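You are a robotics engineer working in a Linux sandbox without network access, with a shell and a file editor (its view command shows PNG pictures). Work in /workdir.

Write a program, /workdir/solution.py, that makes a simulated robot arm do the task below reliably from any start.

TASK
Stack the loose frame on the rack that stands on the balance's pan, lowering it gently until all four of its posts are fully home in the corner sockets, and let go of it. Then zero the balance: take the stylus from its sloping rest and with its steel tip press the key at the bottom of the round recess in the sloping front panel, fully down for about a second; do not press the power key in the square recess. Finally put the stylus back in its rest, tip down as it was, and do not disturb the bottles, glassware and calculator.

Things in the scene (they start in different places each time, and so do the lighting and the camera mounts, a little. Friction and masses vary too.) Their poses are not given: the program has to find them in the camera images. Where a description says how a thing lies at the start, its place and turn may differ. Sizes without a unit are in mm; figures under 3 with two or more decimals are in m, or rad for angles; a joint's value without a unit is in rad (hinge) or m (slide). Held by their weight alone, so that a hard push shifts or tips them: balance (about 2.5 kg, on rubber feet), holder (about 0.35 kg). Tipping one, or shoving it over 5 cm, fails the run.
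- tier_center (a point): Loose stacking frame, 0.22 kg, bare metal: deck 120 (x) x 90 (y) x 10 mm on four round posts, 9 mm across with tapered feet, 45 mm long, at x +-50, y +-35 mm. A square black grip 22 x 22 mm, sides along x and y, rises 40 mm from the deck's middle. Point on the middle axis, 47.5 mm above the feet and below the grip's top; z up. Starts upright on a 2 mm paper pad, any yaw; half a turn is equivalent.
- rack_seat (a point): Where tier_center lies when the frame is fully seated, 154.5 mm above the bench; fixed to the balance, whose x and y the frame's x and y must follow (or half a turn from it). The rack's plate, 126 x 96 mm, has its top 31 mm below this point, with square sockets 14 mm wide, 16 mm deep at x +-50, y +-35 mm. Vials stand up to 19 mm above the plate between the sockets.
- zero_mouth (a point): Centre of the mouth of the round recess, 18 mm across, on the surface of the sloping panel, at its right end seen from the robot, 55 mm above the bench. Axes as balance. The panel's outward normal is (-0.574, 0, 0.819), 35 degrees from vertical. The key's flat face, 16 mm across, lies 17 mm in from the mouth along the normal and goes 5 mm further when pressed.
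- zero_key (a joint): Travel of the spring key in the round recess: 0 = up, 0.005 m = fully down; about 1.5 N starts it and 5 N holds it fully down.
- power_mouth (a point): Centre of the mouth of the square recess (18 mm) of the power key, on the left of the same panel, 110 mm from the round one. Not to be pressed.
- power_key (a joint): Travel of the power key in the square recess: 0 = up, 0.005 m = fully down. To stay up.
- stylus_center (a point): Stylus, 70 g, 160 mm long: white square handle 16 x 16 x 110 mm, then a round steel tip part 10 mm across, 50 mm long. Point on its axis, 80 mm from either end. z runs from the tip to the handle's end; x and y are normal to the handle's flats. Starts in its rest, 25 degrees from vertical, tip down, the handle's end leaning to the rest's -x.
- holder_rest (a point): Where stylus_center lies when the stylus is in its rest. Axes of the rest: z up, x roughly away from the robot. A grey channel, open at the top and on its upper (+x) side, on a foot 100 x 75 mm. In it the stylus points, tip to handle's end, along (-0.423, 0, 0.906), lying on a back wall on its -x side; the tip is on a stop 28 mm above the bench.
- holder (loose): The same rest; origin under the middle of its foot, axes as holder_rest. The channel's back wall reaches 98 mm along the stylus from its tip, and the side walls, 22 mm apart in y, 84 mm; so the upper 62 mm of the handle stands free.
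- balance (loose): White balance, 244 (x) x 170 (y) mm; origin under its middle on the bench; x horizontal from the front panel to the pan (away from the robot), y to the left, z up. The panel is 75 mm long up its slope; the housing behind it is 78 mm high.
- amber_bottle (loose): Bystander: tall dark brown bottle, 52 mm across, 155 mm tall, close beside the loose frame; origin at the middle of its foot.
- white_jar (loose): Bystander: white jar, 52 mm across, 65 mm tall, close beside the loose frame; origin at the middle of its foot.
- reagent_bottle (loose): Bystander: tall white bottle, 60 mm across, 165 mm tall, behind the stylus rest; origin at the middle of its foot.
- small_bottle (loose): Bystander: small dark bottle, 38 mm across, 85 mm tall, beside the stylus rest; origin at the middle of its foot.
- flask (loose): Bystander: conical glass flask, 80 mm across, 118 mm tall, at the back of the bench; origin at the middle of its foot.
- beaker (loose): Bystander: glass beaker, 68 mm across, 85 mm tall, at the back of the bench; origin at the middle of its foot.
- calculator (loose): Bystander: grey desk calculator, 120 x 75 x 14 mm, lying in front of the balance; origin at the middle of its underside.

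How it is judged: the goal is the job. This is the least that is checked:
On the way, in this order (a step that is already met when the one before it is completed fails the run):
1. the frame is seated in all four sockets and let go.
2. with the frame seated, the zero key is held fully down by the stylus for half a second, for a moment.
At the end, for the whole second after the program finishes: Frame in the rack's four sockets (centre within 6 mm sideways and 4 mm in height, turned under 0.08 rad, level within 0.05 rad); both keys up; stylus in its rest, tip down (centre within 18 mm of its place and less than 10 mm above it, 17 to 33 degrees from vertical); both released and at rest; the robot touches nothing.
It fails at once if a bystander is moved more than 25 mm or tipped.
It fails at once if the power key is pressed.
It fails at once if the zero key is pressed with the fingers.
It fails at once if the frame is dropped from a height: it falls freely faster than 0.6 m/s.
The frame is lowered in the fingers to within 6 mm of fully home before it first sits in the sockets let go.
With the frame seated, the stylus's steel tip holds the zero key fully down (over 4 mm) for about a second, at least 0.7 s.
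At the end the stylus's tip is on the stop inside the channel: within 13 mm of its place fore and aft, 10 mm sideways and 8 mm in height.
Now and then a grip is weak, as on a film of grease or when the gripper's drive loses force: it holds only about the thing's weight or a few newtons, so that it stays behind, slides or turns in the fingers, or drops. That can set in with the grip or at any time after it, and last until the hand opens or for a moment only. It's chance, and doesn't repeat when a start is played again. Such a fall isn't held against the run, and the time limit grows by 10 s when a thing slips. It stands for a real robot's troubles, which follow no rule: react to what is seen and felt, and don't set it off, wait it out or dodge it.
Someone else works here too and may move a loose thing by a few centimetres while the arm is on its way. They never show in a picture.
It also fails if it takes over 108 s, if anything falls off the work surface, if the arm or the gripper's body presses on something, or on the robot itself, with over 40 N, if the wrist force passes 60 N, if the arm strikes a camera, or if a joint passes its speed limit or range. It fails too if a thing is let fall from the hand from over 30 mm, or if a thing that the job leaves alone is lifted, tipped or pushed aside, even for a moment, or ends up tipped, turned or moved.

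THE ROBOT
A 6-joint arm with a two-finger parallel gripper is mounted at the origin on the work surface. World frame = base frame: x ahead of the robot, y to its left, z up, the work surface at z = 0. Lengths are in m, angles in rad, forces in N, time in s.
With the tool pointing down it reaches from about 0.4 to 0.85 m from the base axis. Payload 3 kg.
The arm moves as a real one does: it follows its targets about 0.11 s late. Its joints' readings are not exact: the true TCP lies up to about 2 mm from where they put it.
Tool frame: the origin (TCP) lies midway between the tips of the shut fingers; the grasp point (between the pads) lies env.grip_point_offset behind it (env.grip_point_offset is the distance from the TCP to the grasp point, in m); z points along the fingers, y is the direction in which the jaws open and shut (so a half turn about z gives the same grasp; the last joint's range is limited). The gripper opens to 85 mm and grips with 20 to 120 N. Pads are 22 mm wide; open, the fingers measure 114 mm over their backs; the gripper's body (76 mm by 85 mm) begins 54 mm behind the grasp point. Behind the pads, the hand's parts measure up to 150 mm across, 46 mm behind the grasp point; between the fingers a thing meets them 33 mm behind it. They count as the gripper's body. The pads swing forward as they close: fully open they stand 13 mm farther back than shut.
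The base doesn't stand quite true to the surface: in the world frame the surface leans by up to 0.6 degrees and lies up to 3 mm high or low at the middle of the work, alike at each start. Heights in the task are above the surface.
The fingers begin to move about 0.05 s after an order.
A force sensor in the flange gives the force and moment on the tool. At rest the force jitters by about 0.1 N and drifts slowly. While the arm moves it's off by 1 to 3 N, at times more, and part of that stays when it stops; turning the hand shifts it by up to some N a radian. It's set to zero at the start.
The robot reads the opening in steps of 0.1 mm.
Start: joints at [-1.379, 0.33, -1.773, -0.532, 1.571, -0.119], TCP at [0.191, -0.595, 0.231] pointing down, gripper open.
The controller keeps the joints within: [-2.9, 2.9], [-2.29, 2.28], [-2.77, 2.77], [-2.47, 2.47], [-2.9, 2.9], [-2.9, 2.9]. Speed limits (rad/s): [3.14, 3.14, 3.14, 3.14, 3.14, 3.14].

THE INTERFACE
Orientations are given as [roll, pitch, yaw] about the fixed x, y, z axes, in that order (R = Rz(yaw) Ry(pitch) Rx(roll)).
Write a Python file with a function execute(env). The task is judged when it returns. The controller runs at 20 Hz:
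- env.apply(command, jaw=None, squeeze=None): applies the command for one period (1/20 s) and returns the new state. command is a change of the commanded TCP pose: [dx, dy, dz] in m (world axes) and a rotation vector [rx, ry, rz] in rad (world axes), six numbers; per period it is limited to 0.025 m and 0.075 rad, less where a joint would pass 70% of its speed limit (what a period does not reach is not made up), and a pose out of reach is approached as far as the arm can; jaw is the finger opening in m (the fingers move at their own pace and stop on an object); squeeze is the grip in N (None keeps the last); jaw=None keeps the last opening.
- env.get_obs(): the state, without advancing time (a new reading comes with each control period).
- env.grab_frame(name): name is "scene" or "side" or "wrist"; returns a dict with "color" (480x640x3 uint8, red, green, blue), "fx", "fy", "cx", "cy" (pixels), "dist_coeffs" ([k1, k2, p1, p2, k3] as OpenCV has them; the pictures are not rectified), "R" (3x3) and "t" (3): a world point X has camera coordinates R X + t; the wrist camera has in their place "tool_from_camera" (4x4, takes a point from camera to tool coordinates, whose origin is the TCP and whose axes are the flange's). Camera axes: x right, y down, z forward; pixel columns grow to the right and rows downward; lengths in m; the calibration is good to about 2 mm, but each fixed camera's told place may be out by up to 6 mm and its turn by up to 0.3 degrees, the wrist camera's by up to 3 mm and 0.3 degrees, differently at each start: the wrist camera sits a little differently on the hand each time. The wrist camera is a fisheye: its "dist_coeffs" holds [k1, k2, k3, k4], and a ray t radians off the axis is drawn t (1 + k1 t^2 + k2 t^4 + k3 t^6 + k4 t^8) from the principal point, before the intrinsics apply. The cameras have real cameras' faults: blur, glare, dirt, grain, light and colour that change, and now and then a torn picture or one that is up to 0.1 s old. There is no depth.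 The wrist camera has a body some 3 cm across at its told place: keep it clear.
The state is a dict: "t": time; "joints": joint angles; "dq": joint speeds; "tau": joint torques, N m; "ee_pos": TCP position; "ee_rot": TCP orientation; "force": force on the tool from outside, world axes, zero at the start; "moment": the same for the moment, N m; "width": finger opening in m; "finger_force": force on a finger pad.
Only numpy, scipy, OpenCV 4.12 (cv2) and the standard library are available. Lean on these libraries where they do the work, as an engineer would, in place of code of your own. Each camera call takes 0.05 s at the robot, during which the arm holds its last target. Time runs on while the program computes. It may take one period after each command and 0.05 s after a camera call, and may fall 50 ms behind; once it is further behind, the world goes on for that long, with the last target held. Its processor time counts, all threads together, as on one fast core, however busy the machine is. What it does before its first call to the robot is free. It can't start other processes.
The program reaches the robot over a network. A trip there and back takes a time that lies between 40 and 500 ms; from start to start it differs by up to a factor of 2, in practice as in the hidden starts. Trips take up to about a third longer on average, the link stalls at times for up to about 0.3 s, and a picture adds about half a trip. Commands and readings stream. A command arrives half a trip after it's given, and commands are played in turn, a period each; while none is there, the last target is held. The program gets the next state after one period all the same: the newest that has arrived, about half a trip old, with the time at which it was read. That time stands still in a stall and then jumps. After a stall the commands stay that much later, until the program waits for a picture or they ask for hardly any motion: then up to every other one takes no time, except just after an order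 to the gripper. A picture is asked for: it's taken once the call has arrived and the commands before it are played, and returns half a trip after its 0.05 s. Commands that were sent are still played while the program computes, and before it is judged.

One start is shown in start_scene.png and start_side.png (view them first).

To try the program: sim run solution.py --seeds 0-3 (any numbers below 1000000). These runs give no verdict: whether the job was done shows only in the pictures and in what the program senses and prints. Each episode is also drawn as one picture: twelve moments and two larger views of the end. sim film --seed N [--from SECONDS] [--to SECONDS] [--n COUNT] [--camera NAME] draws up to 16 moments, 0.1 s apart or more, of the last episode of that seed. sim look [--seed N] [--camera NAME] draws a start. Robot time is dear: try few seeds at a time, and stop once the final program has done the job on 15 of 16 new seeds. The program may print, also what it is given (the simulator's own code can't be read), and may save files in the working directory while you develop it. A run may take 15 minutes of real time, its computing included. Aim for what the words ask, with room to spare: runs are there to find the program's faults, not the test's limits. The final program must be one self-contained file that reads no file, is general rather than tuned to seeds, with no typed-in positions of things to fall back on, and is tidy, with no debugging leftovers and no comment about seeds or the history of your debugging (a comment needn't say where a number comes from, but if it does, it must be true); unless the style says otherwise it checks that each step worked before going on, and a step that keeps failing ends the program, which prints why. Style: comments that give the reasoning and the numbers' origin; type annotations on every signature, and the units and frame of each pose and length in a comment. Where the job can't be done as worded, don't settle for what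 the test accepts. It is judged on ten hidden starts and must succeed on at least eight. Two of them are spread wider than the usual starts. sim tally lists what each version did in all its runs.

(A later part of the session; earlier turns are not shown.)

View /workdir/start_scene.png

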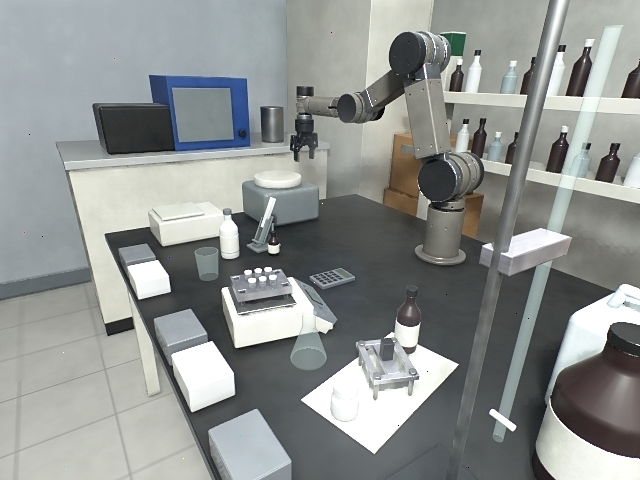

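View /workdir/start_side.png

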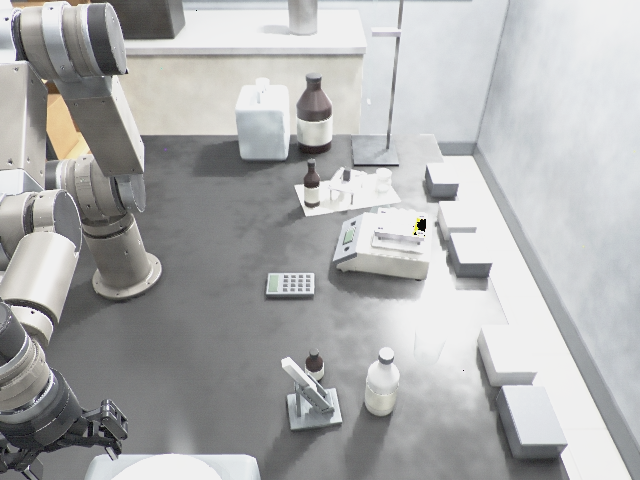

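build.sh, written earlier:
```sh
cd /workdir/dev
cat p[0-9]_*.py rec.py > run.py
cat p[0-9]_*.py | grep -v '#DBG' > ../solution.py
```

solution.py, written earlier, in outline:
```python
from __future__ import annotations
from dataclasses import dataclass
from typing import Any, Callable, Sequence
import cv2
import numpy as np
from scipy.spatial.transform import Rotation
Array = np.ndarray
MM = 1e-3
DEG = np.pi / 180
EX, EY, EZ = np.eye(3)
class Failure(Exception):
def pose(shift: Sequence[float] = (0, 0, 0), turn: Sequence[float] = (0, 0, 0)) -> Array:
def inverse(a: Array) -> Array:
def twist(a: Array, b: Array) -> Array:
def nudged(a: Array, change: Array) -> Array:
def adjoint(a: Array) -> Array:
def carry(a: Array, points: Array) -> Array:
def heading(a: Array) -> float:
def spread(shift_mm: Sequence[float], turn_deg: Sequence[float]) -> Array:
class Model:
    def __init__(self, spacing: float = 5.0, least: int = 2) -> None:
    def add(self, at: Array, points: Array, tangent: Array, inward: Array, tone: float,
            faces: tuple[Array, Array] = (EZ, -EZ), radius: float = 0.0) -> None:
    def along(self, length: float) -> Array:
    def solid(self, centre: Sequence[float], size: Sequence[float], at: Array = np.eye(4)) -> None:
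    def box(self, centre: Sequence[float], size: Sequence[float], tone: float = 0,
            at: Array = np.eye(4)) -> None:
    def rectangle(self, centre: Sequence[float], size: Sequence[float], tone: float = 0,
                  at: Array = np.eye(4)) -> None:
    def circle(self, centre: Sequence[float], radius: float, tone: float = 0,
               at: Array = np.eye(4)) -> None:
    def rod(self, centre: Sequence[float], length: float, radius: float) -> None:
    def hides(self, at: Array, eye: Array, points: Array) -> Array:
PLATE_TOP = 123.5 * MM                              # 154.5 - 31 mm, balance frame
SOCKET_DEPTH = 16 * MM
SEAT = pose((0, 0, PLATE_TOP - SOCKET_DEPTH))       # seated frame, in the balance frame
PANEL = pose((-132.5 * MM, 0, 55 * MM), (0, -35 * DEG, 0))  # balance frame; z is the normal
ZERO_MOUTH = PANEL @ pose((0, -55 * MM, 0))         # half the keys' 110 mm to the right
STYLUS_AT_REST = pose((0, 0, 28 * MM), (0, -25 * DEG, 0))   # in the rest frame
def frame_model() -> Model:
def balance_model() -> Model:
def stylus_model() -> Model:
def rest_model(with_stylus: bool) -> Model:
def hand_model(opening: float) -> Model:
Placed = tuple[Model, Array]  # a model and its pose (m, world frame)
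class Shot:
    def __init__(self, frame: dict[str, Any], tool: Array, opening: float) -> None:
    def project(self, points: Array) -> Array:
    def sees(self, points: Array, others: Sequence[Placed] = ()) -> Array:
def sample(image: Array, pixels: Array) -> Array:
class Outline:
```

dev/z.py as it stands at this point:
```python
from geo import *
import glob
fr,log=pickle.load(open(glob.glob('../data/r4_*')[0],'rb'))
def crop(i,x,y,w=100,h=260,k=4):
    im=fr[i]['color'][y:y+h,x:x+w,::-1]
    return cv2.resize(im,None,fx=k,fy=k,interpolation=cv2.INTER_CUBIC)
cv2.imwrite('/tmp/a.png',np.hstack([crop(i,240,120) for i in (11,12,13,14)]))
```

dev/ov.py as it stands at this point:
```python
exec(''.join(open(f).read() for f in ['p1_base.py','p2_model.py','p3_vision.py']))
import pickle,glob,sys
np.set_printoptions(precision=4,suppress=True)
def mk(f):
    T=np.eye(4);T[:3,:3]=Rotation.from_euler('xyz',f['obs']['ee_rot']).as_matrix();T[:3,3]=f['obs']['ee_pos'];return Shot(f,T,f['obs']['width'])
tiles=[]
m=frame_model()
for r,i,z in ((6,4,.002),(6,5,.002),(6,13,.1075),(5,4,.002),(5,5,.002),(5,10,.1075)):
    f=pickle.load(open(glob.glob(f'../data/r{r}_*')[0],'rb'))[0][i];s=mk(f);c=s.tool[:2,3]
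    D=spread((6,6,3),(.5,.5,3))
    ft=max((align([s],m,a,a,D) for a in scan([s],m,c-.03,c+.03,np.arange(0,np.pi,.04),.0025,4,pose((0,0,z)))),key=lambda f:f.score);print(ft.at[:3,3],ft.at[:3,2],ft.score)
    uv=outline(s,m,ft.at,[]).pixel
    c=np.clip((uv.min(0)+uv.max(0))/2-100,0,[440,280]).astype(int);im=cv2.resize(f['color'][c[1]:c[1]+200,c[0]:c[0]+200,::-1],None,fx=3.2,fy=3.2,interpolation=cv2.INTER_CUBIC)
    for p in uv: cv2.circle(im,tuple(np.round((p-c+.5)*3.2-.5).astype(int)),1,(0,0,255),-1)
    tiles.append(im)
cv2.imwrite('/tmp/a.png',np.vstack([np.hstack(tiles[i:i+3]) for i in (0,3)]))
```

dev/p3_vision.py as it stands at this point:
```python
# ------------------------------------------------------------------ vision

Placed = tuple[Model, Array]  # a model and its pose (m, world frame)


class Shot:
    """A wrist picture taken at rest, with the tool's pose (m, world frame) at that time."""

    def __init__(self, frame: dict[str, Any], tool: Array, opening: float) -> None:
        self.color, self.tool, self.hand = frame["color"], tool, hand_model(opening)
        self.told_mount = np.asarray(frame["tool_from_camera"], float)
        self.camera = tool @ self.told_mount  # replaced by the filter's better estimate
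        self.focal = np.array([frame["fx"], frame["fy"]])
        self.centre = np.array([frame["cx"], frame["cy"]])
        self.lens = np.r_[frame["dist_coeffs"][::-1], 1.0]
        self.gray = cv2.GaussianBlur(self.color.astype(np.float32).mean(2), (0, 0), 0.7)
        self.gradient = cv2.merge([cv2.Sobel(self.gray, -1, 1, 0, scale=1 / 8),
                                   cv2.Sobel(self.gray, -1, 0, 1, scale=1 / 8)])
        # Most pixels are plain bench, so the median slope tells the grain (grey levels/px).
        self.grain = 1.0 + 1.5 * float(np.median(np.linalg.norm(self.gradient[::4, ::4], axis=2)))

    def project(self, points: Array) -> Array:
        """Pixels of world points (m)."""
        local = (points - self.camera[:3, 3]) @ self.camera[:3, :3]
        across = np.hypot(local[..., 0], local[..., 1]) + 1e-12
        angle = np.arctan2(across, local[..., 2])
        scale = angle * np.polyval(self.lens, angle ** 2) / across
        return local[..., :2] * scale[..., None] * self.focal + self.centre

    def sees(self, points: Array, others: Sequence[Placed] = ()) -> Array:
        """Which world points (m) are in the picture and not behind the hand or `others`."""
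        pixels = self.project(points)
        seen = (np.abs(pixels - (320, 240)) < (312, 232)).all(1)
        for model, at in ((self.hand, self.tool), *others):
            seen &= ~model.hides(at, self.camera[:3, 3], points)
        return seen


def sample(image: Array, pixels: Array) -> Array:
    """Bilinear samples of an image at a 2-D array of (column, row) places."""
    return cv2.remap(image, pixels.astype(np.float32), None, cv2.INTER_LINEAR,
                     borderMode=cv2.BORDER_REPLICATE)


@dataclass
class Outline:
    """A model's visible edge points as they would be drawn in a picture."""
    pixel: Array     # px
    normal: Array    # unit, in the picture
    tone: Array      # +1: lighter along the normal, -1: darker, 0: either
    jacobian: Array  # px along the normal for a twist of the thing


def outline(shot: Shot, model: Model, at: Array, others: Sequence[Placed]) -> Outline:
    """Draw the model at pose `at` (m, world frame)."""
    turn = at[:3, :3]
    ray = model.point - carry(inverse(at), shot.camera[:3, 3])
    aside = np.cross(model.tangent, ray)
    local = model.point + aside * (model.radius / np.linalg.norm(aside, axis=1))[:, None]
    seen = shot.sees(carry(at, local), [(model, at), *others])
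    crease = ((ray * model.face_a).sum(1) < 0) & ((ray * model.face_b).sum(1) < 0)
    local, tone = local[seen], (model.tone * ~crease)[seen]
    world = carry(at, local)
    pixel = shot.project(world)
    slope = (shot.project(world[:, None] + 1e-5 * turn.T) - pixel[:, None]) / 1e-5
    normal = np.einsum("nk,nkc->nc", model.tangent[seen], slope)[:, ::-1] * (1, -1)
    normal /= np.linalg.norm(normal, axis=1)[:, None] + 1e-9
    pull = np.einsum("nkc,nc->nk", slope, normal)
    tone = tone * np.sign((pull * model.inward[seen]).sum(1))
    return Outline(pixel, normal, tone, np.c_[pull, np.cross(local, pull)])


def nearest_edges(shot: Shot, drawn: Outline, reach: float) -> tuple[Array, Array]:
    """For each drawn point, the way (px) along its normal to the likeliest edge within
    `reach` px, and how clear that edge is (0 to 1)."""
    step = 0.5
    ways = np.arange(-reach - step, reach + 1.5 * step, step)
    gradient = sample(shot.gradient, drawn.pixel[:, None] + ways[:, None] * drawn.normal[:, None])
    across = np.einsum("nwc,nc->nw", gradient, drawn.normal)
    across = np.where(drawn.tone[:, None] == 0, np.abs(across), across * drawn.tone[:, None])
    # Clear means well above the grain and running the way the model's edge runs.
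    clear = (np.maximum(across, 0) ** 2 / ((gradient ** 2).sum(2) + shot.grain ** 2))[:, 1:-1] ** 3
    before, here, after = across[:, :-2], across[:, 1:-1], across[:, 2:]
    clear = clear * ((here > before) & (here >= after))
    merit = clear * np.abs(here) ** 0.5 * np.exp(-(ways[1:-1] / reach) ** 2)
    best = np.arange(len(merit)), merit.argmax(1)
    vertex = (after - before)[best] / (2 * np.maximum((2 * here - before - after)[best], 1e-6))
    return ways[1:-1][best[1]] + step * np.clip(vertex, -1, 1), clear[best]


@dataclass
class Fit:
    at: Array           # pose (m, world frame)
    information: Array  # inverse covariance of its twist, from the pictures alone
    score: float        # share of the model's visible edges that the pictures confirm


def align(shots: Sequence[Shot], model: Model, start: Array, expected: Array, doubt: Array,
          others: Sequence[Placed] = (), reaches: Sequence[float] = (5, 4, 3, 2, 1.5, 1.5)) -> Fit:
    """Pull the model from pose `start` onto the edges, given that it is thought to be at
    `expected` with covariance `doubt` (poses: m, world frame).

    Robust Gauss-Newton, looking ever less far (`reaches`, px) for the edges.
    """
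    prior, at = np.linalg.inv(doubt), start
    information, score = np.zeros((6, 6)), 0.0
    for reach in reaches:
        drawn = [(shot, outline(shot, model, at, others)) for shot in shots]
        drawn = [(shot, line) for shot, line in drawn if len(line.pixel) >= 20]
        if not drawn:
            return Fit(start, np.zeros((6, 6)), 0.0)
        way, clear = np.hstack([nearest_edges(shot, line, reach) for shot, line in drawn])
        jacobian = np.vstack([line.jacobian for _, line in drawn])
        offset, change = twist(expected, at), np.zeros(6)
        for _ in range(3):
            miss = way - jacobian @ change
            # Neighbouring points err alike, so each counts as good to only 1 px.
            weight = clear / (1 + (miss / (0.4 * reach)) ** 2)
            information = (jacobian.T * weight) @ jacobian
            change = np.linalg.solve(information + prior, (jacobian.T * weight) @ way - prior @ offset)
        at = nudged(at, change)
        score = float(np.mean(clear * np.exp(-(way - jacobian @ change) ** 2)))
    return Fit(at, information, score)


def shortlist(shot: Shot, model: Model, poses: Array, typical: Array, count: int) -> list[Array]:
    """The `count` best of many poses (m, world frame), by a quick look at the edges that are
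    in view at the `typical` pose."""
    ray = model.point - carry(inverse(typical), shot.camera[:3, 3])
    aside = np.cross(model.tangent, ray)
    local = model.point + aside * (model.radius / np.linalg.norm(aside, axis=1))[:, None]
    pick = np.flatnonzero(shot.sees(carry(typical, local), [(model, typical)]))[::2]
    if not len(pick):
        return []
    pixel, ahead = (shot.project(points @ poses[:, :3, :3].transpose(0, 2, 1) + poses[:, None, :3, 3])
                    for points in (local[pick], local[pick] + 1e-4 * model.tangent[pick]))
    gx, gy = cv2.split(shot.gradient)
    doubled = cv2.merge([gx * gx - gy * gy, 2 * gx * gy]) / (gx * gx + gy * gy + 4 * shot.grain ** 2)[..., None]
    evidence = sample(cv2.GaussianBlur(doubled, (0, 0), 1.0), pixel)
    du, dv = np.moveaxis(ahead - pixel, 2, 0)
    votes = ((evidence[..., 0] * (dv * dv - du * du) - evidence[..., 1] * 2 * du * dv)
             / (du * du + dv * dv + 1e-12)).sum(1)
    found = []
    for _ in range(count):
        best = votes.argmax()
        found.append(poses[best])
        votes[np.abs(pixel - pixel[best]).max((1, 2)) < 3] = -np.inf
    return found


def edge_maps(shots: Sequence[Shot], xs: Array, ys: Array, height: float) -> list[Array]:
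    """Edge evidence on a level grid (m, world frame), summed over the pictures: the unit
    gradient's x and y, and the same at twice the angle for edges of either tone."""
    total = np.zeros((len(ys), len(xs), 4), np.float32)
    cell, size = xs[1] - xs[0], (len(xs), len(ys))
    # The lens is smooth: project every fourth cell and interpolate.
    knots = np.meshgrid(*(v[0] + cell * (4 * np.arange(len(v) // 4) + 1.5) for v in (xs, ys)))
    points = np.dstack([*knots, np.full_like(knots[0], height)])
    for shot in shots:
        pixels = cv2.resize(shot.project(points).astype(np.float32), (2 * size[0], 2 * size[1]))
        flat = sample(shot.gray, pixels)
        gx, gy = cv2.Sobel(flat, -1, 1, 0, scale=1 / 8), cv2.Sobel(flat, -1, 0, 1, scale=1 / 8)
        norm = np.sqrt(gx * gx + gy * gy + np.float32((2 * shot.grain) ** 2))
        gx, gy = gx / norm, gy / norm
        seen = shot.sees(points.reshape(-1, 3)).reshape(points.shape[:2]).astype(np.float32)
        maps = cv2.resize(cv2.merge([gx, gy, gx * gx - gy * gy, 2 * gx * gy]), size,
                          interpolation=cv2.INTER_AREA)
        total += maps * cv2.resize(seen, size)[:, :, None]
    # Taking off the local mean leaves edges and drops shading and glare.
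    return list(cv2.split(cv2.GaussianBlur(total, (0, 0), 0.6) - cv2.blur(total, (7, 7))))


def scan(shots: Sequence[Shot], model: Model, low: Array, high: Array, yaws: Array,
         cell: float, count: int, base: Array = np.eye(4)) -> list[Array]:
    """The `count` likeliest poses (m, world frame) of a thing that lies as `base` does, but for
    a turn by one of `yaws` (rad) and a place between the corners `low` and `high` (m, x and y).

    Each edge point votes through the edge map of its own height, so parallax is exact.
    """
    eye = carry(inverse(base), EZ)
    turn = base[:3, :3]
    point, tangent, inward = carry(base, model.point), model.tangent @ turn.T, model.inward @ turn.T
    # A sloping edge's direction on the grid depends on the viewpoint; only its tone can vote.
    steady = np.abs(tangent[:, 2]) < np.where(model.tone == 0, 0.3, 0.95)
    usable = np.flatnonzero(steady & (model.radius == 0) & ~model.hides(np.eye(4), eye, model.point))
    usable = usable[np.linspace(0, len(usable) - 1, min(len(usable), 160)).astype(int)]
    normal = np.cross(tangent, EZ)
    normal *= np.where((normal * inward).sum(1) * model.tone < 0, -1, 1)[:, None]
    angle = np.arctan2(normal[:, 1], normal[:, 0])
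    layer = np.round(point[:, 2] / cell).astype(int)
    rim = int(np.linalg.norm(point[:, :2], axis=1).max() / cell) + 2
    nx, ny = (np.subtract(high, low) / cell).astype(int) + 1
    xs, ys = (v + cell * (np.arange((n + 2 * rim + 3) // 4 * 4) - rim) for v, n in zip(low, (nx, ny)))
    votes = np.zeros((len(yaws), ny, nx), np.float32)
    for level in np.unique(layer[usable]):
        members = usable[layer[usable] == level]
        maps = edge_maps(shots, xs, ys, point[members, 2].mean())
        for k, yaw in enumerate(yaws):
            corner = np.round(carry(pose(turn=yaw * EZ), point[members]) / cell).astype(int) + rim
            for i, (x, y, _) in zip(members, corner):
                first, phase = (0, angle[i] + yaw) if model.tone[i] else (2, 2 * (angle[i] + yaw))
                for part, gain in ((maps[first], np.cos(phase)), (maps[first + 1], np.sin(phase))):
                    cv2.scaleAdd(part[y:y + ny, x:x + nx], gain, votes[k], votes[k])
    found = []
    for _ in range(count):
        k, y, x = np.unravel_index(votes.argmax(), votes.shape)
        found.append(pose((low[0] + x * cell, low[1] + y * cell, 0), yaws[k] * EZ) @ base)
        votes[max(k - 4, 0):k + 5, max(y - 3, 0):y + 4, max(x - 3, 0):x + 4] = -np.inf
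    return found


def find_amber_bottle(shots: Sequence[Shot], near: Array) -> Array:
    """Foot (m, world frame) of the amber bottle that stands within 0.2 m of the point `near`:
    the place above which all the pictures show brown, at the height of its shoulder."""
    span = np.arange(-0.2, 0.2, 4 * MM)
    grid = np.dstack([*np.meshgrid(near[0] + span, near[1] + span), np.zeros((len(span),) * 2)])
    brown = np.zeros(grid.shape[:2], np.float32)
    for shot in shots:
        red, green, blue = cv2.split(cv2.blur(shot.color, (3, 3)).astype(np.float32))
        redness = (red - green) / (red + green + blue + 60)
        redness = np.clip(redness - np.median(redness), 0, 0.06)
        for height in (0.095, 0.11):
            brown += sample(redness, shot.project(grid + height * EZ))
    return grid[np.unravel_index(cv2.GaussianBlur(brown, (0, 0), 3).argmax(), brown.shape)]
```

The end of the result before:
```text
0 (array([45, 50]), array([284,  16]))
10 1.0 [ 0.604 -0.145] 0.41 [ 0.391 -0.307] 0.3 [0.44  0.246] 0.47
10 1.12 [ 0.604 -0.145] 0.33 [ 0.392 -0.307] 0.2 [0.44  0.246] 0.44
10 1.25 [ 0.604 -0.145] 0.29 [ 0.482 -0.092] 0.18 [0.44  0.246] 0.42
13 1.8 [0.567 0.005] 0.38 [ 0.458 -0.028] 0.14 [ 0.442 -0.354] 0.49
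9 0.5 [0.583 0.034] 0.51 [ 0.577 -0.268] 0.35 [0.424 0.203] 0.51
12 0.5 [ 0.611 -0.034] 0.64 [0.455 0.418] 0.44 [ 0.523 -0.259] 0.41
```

```bash
cd /workdir; for s in 0 $(seq 100 147); do p=$(sim look --seed $s --camera wrist | awk '{print $2}'); mv $p /tmp/w$s.png; done; python3 - <<'E'
import cv2,numpy as np
r=[]
for s in [0]+list(range(100,148)):
    im=cv2.imread(f'/tmp/w{s}.png');g=im.mean(2);r.append((round((g>250).mean(),3),round(np.median(g[150:280,400:480])),round(g.mean()),s))
r.sort();print(r)
pick=[x[3] for x in r[-6:]]+[x[3] for x in sorted(r,key=lambda x:x[2])[:2]]
ims=[cv2.putText(cv2.resize(cv2.imread(f'/tmp/w{s}.png'),(480,360)),str(s),(10,30),0,1,(0,0,255),2) for s in pick]
cv2.imwrite('/tmp/a.png',np.vstack([np.hstack(ims[:4]),np.hstack(ims[4:])]))
E
```

View /tmp/a.png

```text
[(np.float64(0.0), 30, 79, 127), (np.float64(0.0), 32, 79, 112), (np.float64(0.0), 35, 84, 108), (np.float64(0.0), 35, 87, 139), (np.float64(0.0), 37, 77, 122), (np.float64(0.0), 37, 96, 104), (np.float64(0.0), 38, 68, 142), (np.float64(0.0), 38, 75, 138), (np.float64(0.0), 40, 80, 137), (np.float64(0.0), 41, 90, 109), (np.float64(0.0), 44, 84, 145), (np.float64(0.0), 44, 95, 113), (np.float64(0.0), 44, 95, 129), (np.float64(0.0), 50, 95, 110), (np.float64(0.0), 51, 97, 101), (np.float64(0.0), 61, 103, 119), (np.float64(0.001), 49, 97, 140), (np.float64(0.002), 41, 94, 144), (np.float64(0.002), 52, 98, 135), (np.float64(0.002), 56, 123, 121), (np.float64(0.002), 60, 113, 100), (np.float64(0.002), 62, 108, 118), (np.float64(0.003), 46, 91, 107), (np.float64(0.003), 54, 103, 146), (np.float64(0.003), 59, 115, 132), (np.float64(0.004), 41, 93, 131), (np.float64(0.004), 66, 126, 103), (np.float64(0.004), 68, 122, 124), (np.float64(0.005), 61, 119, 116), (np.float64(0.007), 58, 122, 123), (np.float64(0.008), 30, 79, 117), (np.float64(0.009), 34, 88, 130), (np.float64(0.009), 50, 111, 106), (np.float64(0.01), 43, 84, 102), (np.float64(0.01), 43, 97, 114), (np.float64(0.01), 91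, 139, 126), (np.float64(0.011), 34, 78, 133), (np.float64(0.015), 55, 104, 125), (np.float64(0.016), 54, 123, 111), (np.float64(0.017), 62, 121, 128), (np.float64(0.019), 61, 130, 141), (np.float64(0.027), 55, 119, 115), (np.float64(0.087), 80, 144, 134), (np.float64(0.095), 65, 141, 105), (np.float64(0.098), 77, 139, 147), (np.float64(0.102), 82, 146, 136), (np.float64(0.135), 80, 157, 0), (np.float64(0.266), 111, 178, 120), (np.float64(0.275), 117, 179, 143)]
```

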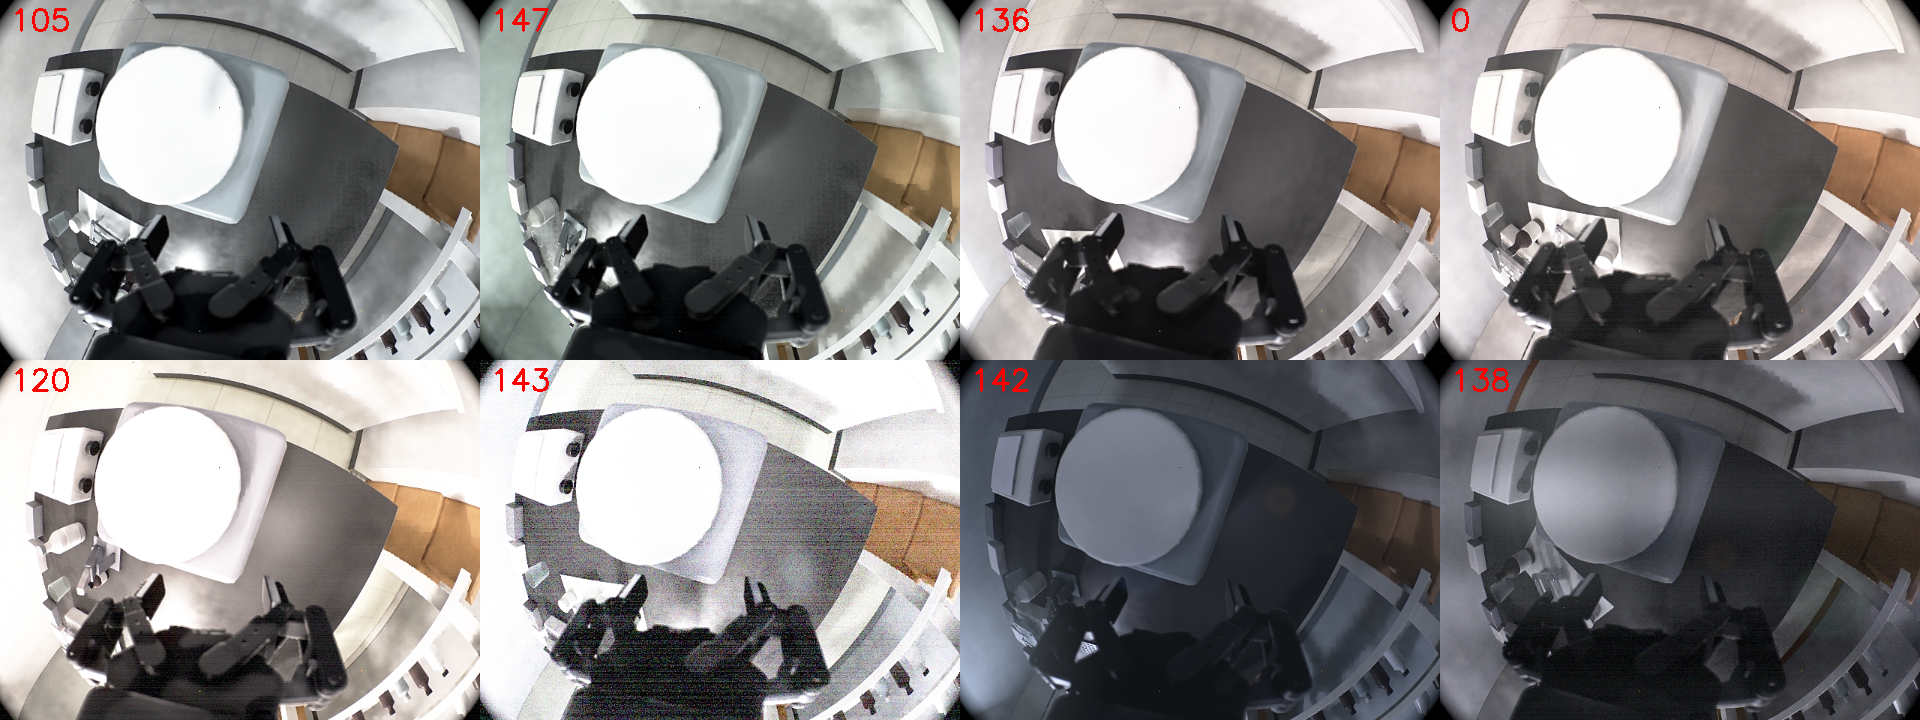

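```bash
cd /workdir; sim run dev/run.py --seeds 120,143,142,138 > /tmp/o.txt; grep -v '   corr\|   track\|   held\|^     \[' /tmp/o.txt | cut -c1-150
```

```text
seed 120: ran (16.86 s, 3.62 s of it while the program computed)
  peaks (forces smoothed over 0.04 s; joint_speed as a share of its limit): {'wrist_N': 2.4, 'joint_speed': 0.3}
  printed:
      5.3 s  balance [ 0.6097 -0.0264  0.    ] 0.07 0.39
      5.3 s  frame [0.548  0.3015 0.0012] 2.93 0.25
      5.3 s  stylus rest [ 0.5044 -0.4189 -0.0044] -0.02 0.44
     13.4 s  balance [ 0.6092 -0.0264 -0.    ] 0.07 0.36
     13.4 s  frame [ 0.4549 -0.0176  0.0026] 1.59 0.13
     13.4 s  stylus rest [ 0.5042 -0.4189 -0.0049] -0.01 0.44
     13.4 s  giving up: cannot find the frame
    saved /workdir/data/r17079_.pkl
seed 143: ran (17.03 s, 3.66 s of it while the program computed)
  peaks (forces smoothed over 0.04 s; joint_speed as a share of its limit): {'wrist_N': 2.25, 'joint_speed': 0.29}
  printed:
      5.3 s  balance [ 0.644   0.0384 -0.0007] 0.07 0.34
      5.3 s  frame [ 0.5873  0.5041 -0.0002] 1.50 0.12
      5.3 s  stylus rest [ 0.4699  0.4655 -0.0023] 0.20 0.36
     13.6 s  balance [ 0.6445  0.0384 -0.0012] 0.07 0.38
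     13.6 s  frame [ 0.4727  0.0016 -0.0048] 1.66 0.11
     13.6 s  stylus rest [ 0.4702  0.4637 -0.0007] 0.20 0.38
     13.6 s  giving up: cannot find the frame
    saved /workdir/data/r17084_.pkl
seed 142: ran (66.19 s, 4.69 s of it while the program computed)
  peaks (forces smoothed over 0.04 s; joint_speed as a share of its limit): {'wrist_N': 11.09, 'joint_speed': 0.51}
  printed:
      5.9 s  balance [ 0.6613 -0.0559  0.0014] 0.20 0.51
      5.9 s  frame [0.4022 0.2604 0.0055] 1.21 0.43
      5.9 s  stylus rest [ 0.5084 -0.3162 -0.0026] 0.22 0.50
      5.9 s  bottle [0.5287 0.2752 0.    ] [[-0.0006 -0.0027  1.    ]
     13.1 s  grip 0.021252 53.89063596725464
       stop [-0.6027 -0.0865  4.3739] [0.0002 0.0002 0.0037]
     28.3 s  felt [-0.6027 -0.0865  4.3739] [ 0.0003  0.0001 -0.0013 -0.0009 -0.0007  0.0004]
     28.9 s  miss [ 0.0004 -0.0002 -0.0013 -0.0029 -0.0012  0.0005]
     31.1 s  miss [-0.0002  0.0002 -0.0007 -0.0025 -0.0009  0.0015]
     31.1 s  frame seated
     36.6 s  grip 0.015456 39.44641649723053
       stop [-4.5155 -1.1715  6.604 ] [-0.0026 -0.0008  0.0045]
     51.3 s  push [ 8.1  9.1 10.2 10.6 11.2 11.5 12.  11.4 11.7 11.7 11.6 11.9 11.4 11.9 11.8]
     52.8 s  zero key held down, the tip 22 mm in
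     61.8 s  felt [-0.7364  0.4462  3.3061] [ 0.0006 -0.0003  0.0011 -0.0003 -0.0008  0.0011]
     62.4 s  miss [0.     0.0001 0.001 ] 25.07794218015537
     64.7 s  miss [ 0.0003  0.0003 -0.0001  0.0014 -0.0076 -0.0061]
     64.7 s  stylus back in its rest
    saved /workdir/data/r17082_.pkl
seed 138: ran (68.05 s, 6.96 s of it while the program computed)
  peaks (forces smoothed over 0.04 s; joint_speed as a share of its limit): {'wrist_N': 10.84, 'joint_speed': 0.35}
  printed:
      5.3 s  balance [0.6561 0.0896 0.0007] 0.19 0.56
      5.3 s  frame [ 0.4346 -0.3299 -0.0016] 2.00 0.37
      5.3 s  stylus rest [0.5436 0.3331 0.0017] -0.17 0.40
      5.3 s  bottle [ 0.5474 -0.3718  0.    ] [[-0.0021 -0.0081  1.    ]
     13.4 s  grip 0.021252 53.62282991409302
       stop [-0.8632  0.1525  5.0684] [ 0.0002 -0.0004  0.0072]
     25.8 s  felt [-0.8632  0.1525  5.0684] [-0.0003  0.0004  0.0022 -0.0003  0.0024 -0.0008]
     26.3 s  miss [-0.0005  0.001   0.0017  0.0007  0.0018 -0.0008]
     28.5 s  miss [ 0.0006  0.0011  0.0001  0.0019 -0.0041 -0.0029]
     28.5 s  frame seated
     33.6 s  grip 0.015456 39.56711947917938
       stop [-4.7348 -1.2759  6.3606] [-0.003 -0.001  0.005]
     48.7 s  push [ 8.   8.4  9.2 10.5 11.4 11.6 11.8 11.6 11.7 11.8 11.8 11.7 11.8 11.6]
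     50.2 s  zero key held down, the tip 21 mm in
     55.2 s  put the stylus back: lost sight of the stylus
     57.6 s  put the stylus back: lost sight of the stylus
     59.8 s  put the stylus back: lost sight of the stylus
     62.0 s  put the stylus back: lost sight of the stylus
     64.2 s  put the stylus back: lost sight of the stylus
     66.5 s  put the stylus back: lost sight of the stylus
     66.5 s  giving up: could not put the stylus back in 6 tries
    saved /workdir/data/r17083_.pkl
seed 120 drawn, picture: /workdir/pics/film_30_120.png
seed 138 drawn, picture: /workdir/pics/film_30_138.png
seed 142 drawn, picture: /workdir/pics/film_30_142.png
seed 143 drawn, picture: /workdir/pics/film_30_143.png
4 run
```

```bash
cd /workdir; grep -A200 '^seed 138: ' /tmp/o.txt | grep 'held sty' | head -20; python3 - <<'E'
import pickle,cv2,numpy as np
L=lambda r:pickle.load(open(f'/workdir/data/r{r}_.pkl','rb'))[0]
a,b,c=L(17079),L(17084),L(17083)
ims=[a[2],a[3],a[4],b[0],b[7],b[6],c[13],c[16],c[17]]
cv2.imwrite('/tmp/a.png',np.vstack([np.hstack([f['color'][:,:,::-1] for f in ims[i:i+3]]) for i in (0,3,6)]))
E
for s in 120 143; do for c in scene side; do p=$(sim look --seed $s --camera $c | awk '{print $2}'); mv $p /tmp/$c$s.png; done; done; python3 -c "
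import cv2,numpy as np
cv2.imwrite('/tmp/b.png',np.vstack([np.hstack([cv2.imread(f'/tmp/{c}{s}.png') for c in ('scene','side')]) for s in (120,143)]))"
```

View /tmp/a.png

View /tmp/b.png

```text
       held stylus 0.43 0.49 [ 2.4  0.1  1.8 -0.2 -0.4 -0. ]
       held stylus 0.51 0.54 [ 2.6  0.1  0.8 -0.3 -1.7  0.2]
       held stylus 0.48 0.49 [-2.9  0.5  0.6  0.1  2.8  0.1]
       held stylus 0.51 0.54 [ 0.8  0.3 -0.1 -0.3 -1.   0.1]
       held stylus 0.26 0.3 [ 4.5 -0.5  3.6 -0.1  0.2  0. ]
       held stylus 0.24 0.29 [ 5.6 -0.6  4.2 -0.1 -0.2  0. ]
       held stylus 0.25 0.3 [ 5.3 -0.7  4.2 -0.2  0.   0. ]
       held stylus 0.28 0.34 [-3.5  0.2  0.6  0.   3.8  0.1]
       held stylus 0.25 0.31 [-1.6  0.1  0.3 -0.2  1.6  0.1]
       held stylus 0.27 0.33 [-8.1  0.6 -0.2  0.3  6.7  0. ]
       held stylus 0.27 0.32 [-3.4  0.2  0.6  0.   3.7  0. ]
       held stylus 0.27 0.33 [-7.4  0.6 -0.4  0.2  5.9  0. ]
       held stylus 0.27 0.32 [-1.6  0.   0.3 -0.2  1.6  0.1]
       held stylus 0.28 0.33 [-7.2  0.5 -0.4  0.2  5.9  0. ]
       held stylus 0.25 0.3 [-1.5  0.1  0.3 -0.2  1.6  0.1]
       held stylus 0.26 0.31 [-3.   0.1  0.5 -0.   3.5  0. ]
       held stylus 0.28 0.35 [-7.3  0.6 -0.5  0.2  5.8  0. ]
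       held stylus 0.26 0.32 [-3.5  0.1  0.7  0.1  4.   0. ]
       held stylus 0.27 0.33 [-3.5  0.1  0.6  0.   3.9  0. ]
       held stylus 0.28 0.34 [-7.   0.6 -0.5  0.2  5.7  0. ]
```

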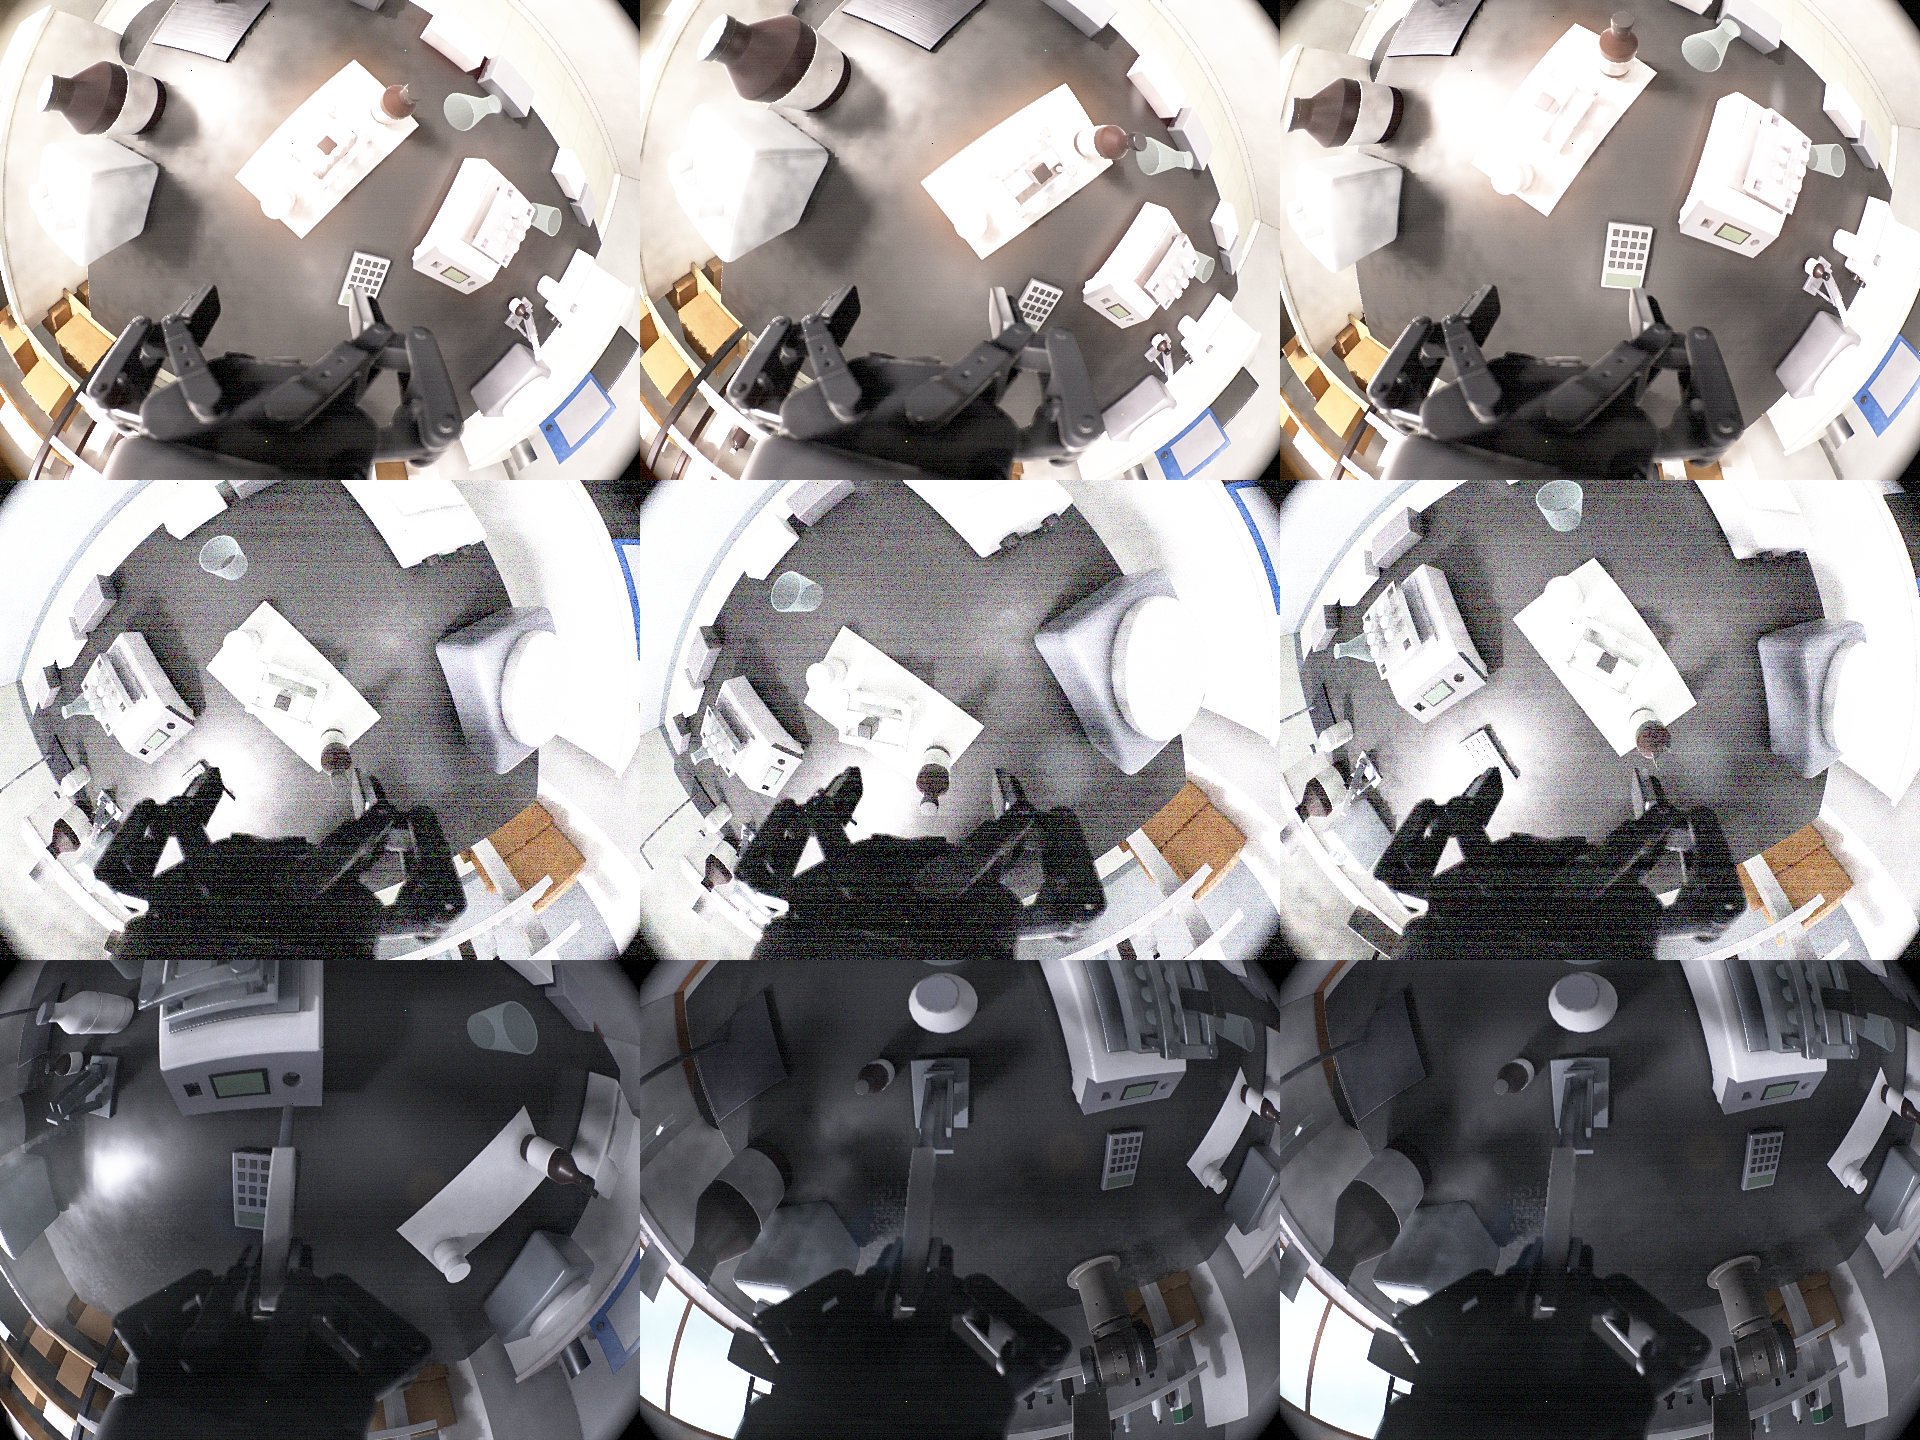

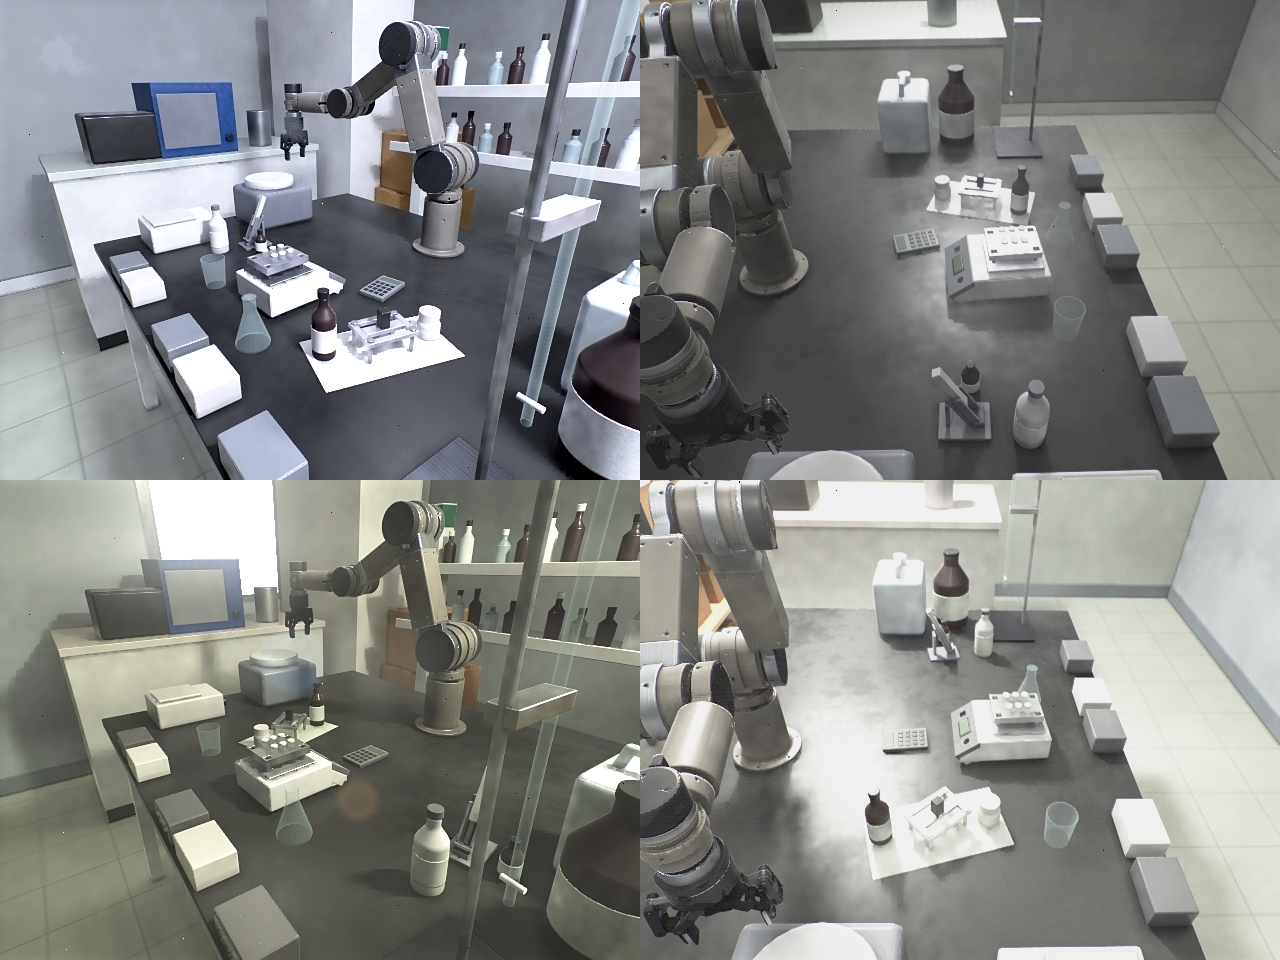

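```bash
cd /workdir/dev; python3 - <<'E'
s=open('p3_vision.py').read()
s=s.replace('''        self.grain = 1.0 + 1.5 * float(np.median(np.linalg.norm(self.gradient[::4, ::4], axis=2)))
''','''        # Towards white the camera flattens grain and edges alike.
        grain = FLOOR + 1.5 * np.median(np.linalg.norm(self.gradient[::4, ::4], axis=2))
        self.grain = np.interp(self.gray, (K0, 252), (grain, K1)).astype(np.float32)
''')
s=s.replace('''    gradient = sample(shot.gradient, drawn.pixel[:, None] + ways[:, None] * drawn.normal[:, None])
''','''    pixels = drawn.pixel[:, None] + ways[:, None] * drawn.normal[:, None]
    gradient, grain = sample(shot.gradient, pixels), sample(shot.grain, pixels)
''').replace("((gradient ** 2).sum(2) + shot.grain ** 2)","((gradient ** 2).sum(2) + grain ** 2)")
s=s.replace("np.float32((2 * shot.grain) ** 2)","(2 * sample(shot.grain, pixels)) ** 2")
open('p3_vision.py','w').write(s)
E
sh build.sh; cat > t3.py <<'E'
import sys;sys.path.insert(0,'..')
from solution import *
import solution as S,pickle,glob
cv2.setNumThreads(1)
S.FLOOR,S.K0,S.K1=map(float,sys.argv[1:4])
def mk(f):
    T=np.eye(4);T[:3,:3]=Rotation.from_euler('xyz',f['obs']['ee_rot']).as_matrix();T[:3,3]=f['obs']['ee_pos'];return Shot(f,T,f['obs']['width'])
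print(sys.argv[1:])
for r,ix in [('17079',[0,1,2]),('17079',[3,4,5,6,7]),('17084',[0,1,2]),('17084',[3,4,5,6,7])]+[(r,[0,1,2]) for r in ('10','17083','12','14','9')]:
    fr=pickle.load(open(glob.glob(f'../data/r{r}_*')[0],'rb'))[0];sh=[mk(fr[i]) for i in ix];o=''
    for m,y in ((balance_model(),np.arange(-.9,.9,.05)),(frame_model(),np.arange(0,np.pi,.075)),(rest_model(True),np.arange(-1.2,1.2,.07))):
        fs=[align(sh,m,a,a,LOOSE) for a in scan(sh,m,*BENCH,y,.004,12)];k=int(np.argmax([f.score for f in fs]));f=fs[k]
        c=max([g.score for g in fs if np.linalg.norm((g.at-f.at)[:2,3])>.07]+[0])
        o+='| %.3f %.3f %.2f #%d %.2f/%.2f '%(*f.at[:2,3],heading(f.at),k,f.score,c)
    print(r,o)
E
export OPENBLAS_NUM_THREADS=1; python3 t3.py 1 215 0.6 >/tmp/1 & python3 t3.py 0.5 200 0.3 >/tmp/2 & python3 t3.py 0.3 160 0.15 >/tmp/3; wait; cat /tmp/[123]
```

```text
['1', '215', '0.6']
17079 | 0.610 -0.026 0.07 #0 0.45/0.00 | 0.548 0.302 2.93 #0 0.28/0.18 | 0.504 -0.419 -0.02 #1 0.45/0.18 
17079 | 0.609 -0.026 0.07 #0 0.42/0.10 | 0.547 0.300 2.92 #4 0.22/0.18 | 0.504 -0.419 -0.01 #0 0.46/0.17 
17084 | 0.644 0.038 0.07 #0 0.45/0.09 | 0.450 -0.249 0.72 #5 0.29/0.17 | 0.470 0.466 0.20 #7 0.38/0.18 
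17084 | 0.644 0.038 0.07 #0 0.46/0.00 | 0.450 -0.249 0.72 #3 0.29/0.17 | 0.470 0.464 0.20 #0 0.40/0.11 
10 | 0.604 -0.145 -0.21 #0 0.47/0.12 | 0.391 -0.307 1.29 #0 0.39/0.21 | 0.440 0.246 -0.36 #0 0.48/0.18 
17083 | 0.656 0.090 0.19 #0 0.56/0.13 | 0.435 -0.330 2.00 #0 0.37/0.21 | 0.544 0.333 -0.17 #0 0.40/0.13 
12 | 0.611 -0.034 -0.06 #0 0.70/0.13 | 0.455 0.419 1.58 #1 0.47/0.25 | 0.523 -0.259 0.23 #0 0.46/0.13 
14 | 0.701 0.083 -0.12 #0 0.55/0.15 | 0.418 -0.252 1.52 #0 0.42/0.22 | 0.590 0.369 -0.16 #1 0.39/0.15 
9 | 0.583 0.034 0.20 #0 0.61/0.10 | 0.577 -0.268 2.20 #0 0.44/0.16 | 0.424 0.203 0.02 #1 0.59/0.18 
['0.5', '200', '0.3']
17079 | 0.610 -0.026 0.07 #0 0.48/0.00 | 0.548 0.302 2.93 #0 0.29/0.20 | 0.504 -0.419 -0.02 #4 0.46/0.20 
17079 | 0.609 -0.026 0.07 #0 0.45/0.11 | 0.547 0.300 2.91 #4 0.24/0.20 | 0.504 -0.419 -0.01 #0 0.47/0.19 
17084 | 0.644 0.038 0.07 #0 0.49/0.10 | 0.450 -0.249 0.72 #5 0.33/0.19 | 0.470 0.466 0.20 #7 0.39/0.14 
17084 | 0.644 0.038 0.07 #0 0.50/0.00 | 0.450 -0.249 0.72 #3 0.33/0.19 | 0.470 0.464 0.20 #0 0.42/0.14 
10 | 0.604 -0.145 -0.21 #0 0.49/0.13 | 0.391 -0.307 1.29 #0 0.42/0.22 | 0.440 0.246 -0.37 #0 0.49/0.19 
17083 | 0.656 0.090 0.19 #0 0.58/0.13 | 0.435 -0.330 2.00 #0 0.39/0.22 | 0.544 0.333 -0.17 #0 0.41/0.13 
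12 | 0.611 -0.034 -0.06 #0 0.71/0.13 | 0.455 0.419 1.58 #6 0.48/0.27 | 0.523 -0.259 0.24 #0 0.48/0.12 
14 | 0.701 0.083 -0.12 #0 0.56/0.16 | 0.418 -0.252 1.52 #0 0.43/0.24 | 0.590 0.369 -0.16 #1 0.40/0.16 
9 | 0.583 0.034 0.20 #0 0.63/0.11 | 0.577 -0.268 2.20 #0 0.46/0.18 | 0.424 0.203 0.02 #1 0.60/0.19 
['0.3', '160', '0.15']
17079 | 0.610 -0.026 0.07 #0 0.50/0.00 | 0.548 0.302 2.93 #0 0.30/0.23 | 0.504 -0.419 -0.02 #7 0.47/0.22 
17079 | 0.609 -0.026 0.07 #0 0.48/0.12 | 0.548 0.300 2.91 #2 0.25/0.21 | 0.504 -0.419 -0.01 #1 0.48/0.21 
17084 | 0.644 0.038 0.07 #0 0.52/0.11 | 0.450 -0.249 0.72 #4 0.37/0.22 | 0.470 0.466 0.20 #8 0.41/0.16 
17084 | 0.644 0.038 0.07 #0 0.53/0.00 | 0.450 -0.249 0.72 #3 0.37/0.22 | 0.470 0.464 0.20 #0 0.44/0.17 
10 | 0.604 -0.145 -0.21 #0 0.50/0.14 | 0.391 -0.307 1.29 #0 0.44/0.23 | 0.440 0.246 -0.37 #0 0.50/0.23 
17083 | 0.656 0.090 0.19 #0 0.59/0.14 | 0.435 -0.330 2.00 #0 0.40/0.24 | 0.544 0.333 -0.17 #0 0.42/0.14 
12 | 0.611 -0.034 -0.06 #0 0.72/0.00 | 0.455 0.419 1.58 #7 0.49/0.31 | 0.523 -0.259 0.24 #0 0.48/0.13 
14 | 0.701 0.083 -0.12 #0 0.56/0.17 | 0.418 -0.252 1.52 #0 0.44/0.24 | 0.590 0.369 -0.16 #1 0.41/0.19 
9 | 0.583 0.034 0.20 #0 0.64/0.11 | 0.577 -0.268 2.20 #0 0.46/0.19 | 0.424 0.203 0.02 #1 0.61/0.20
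```

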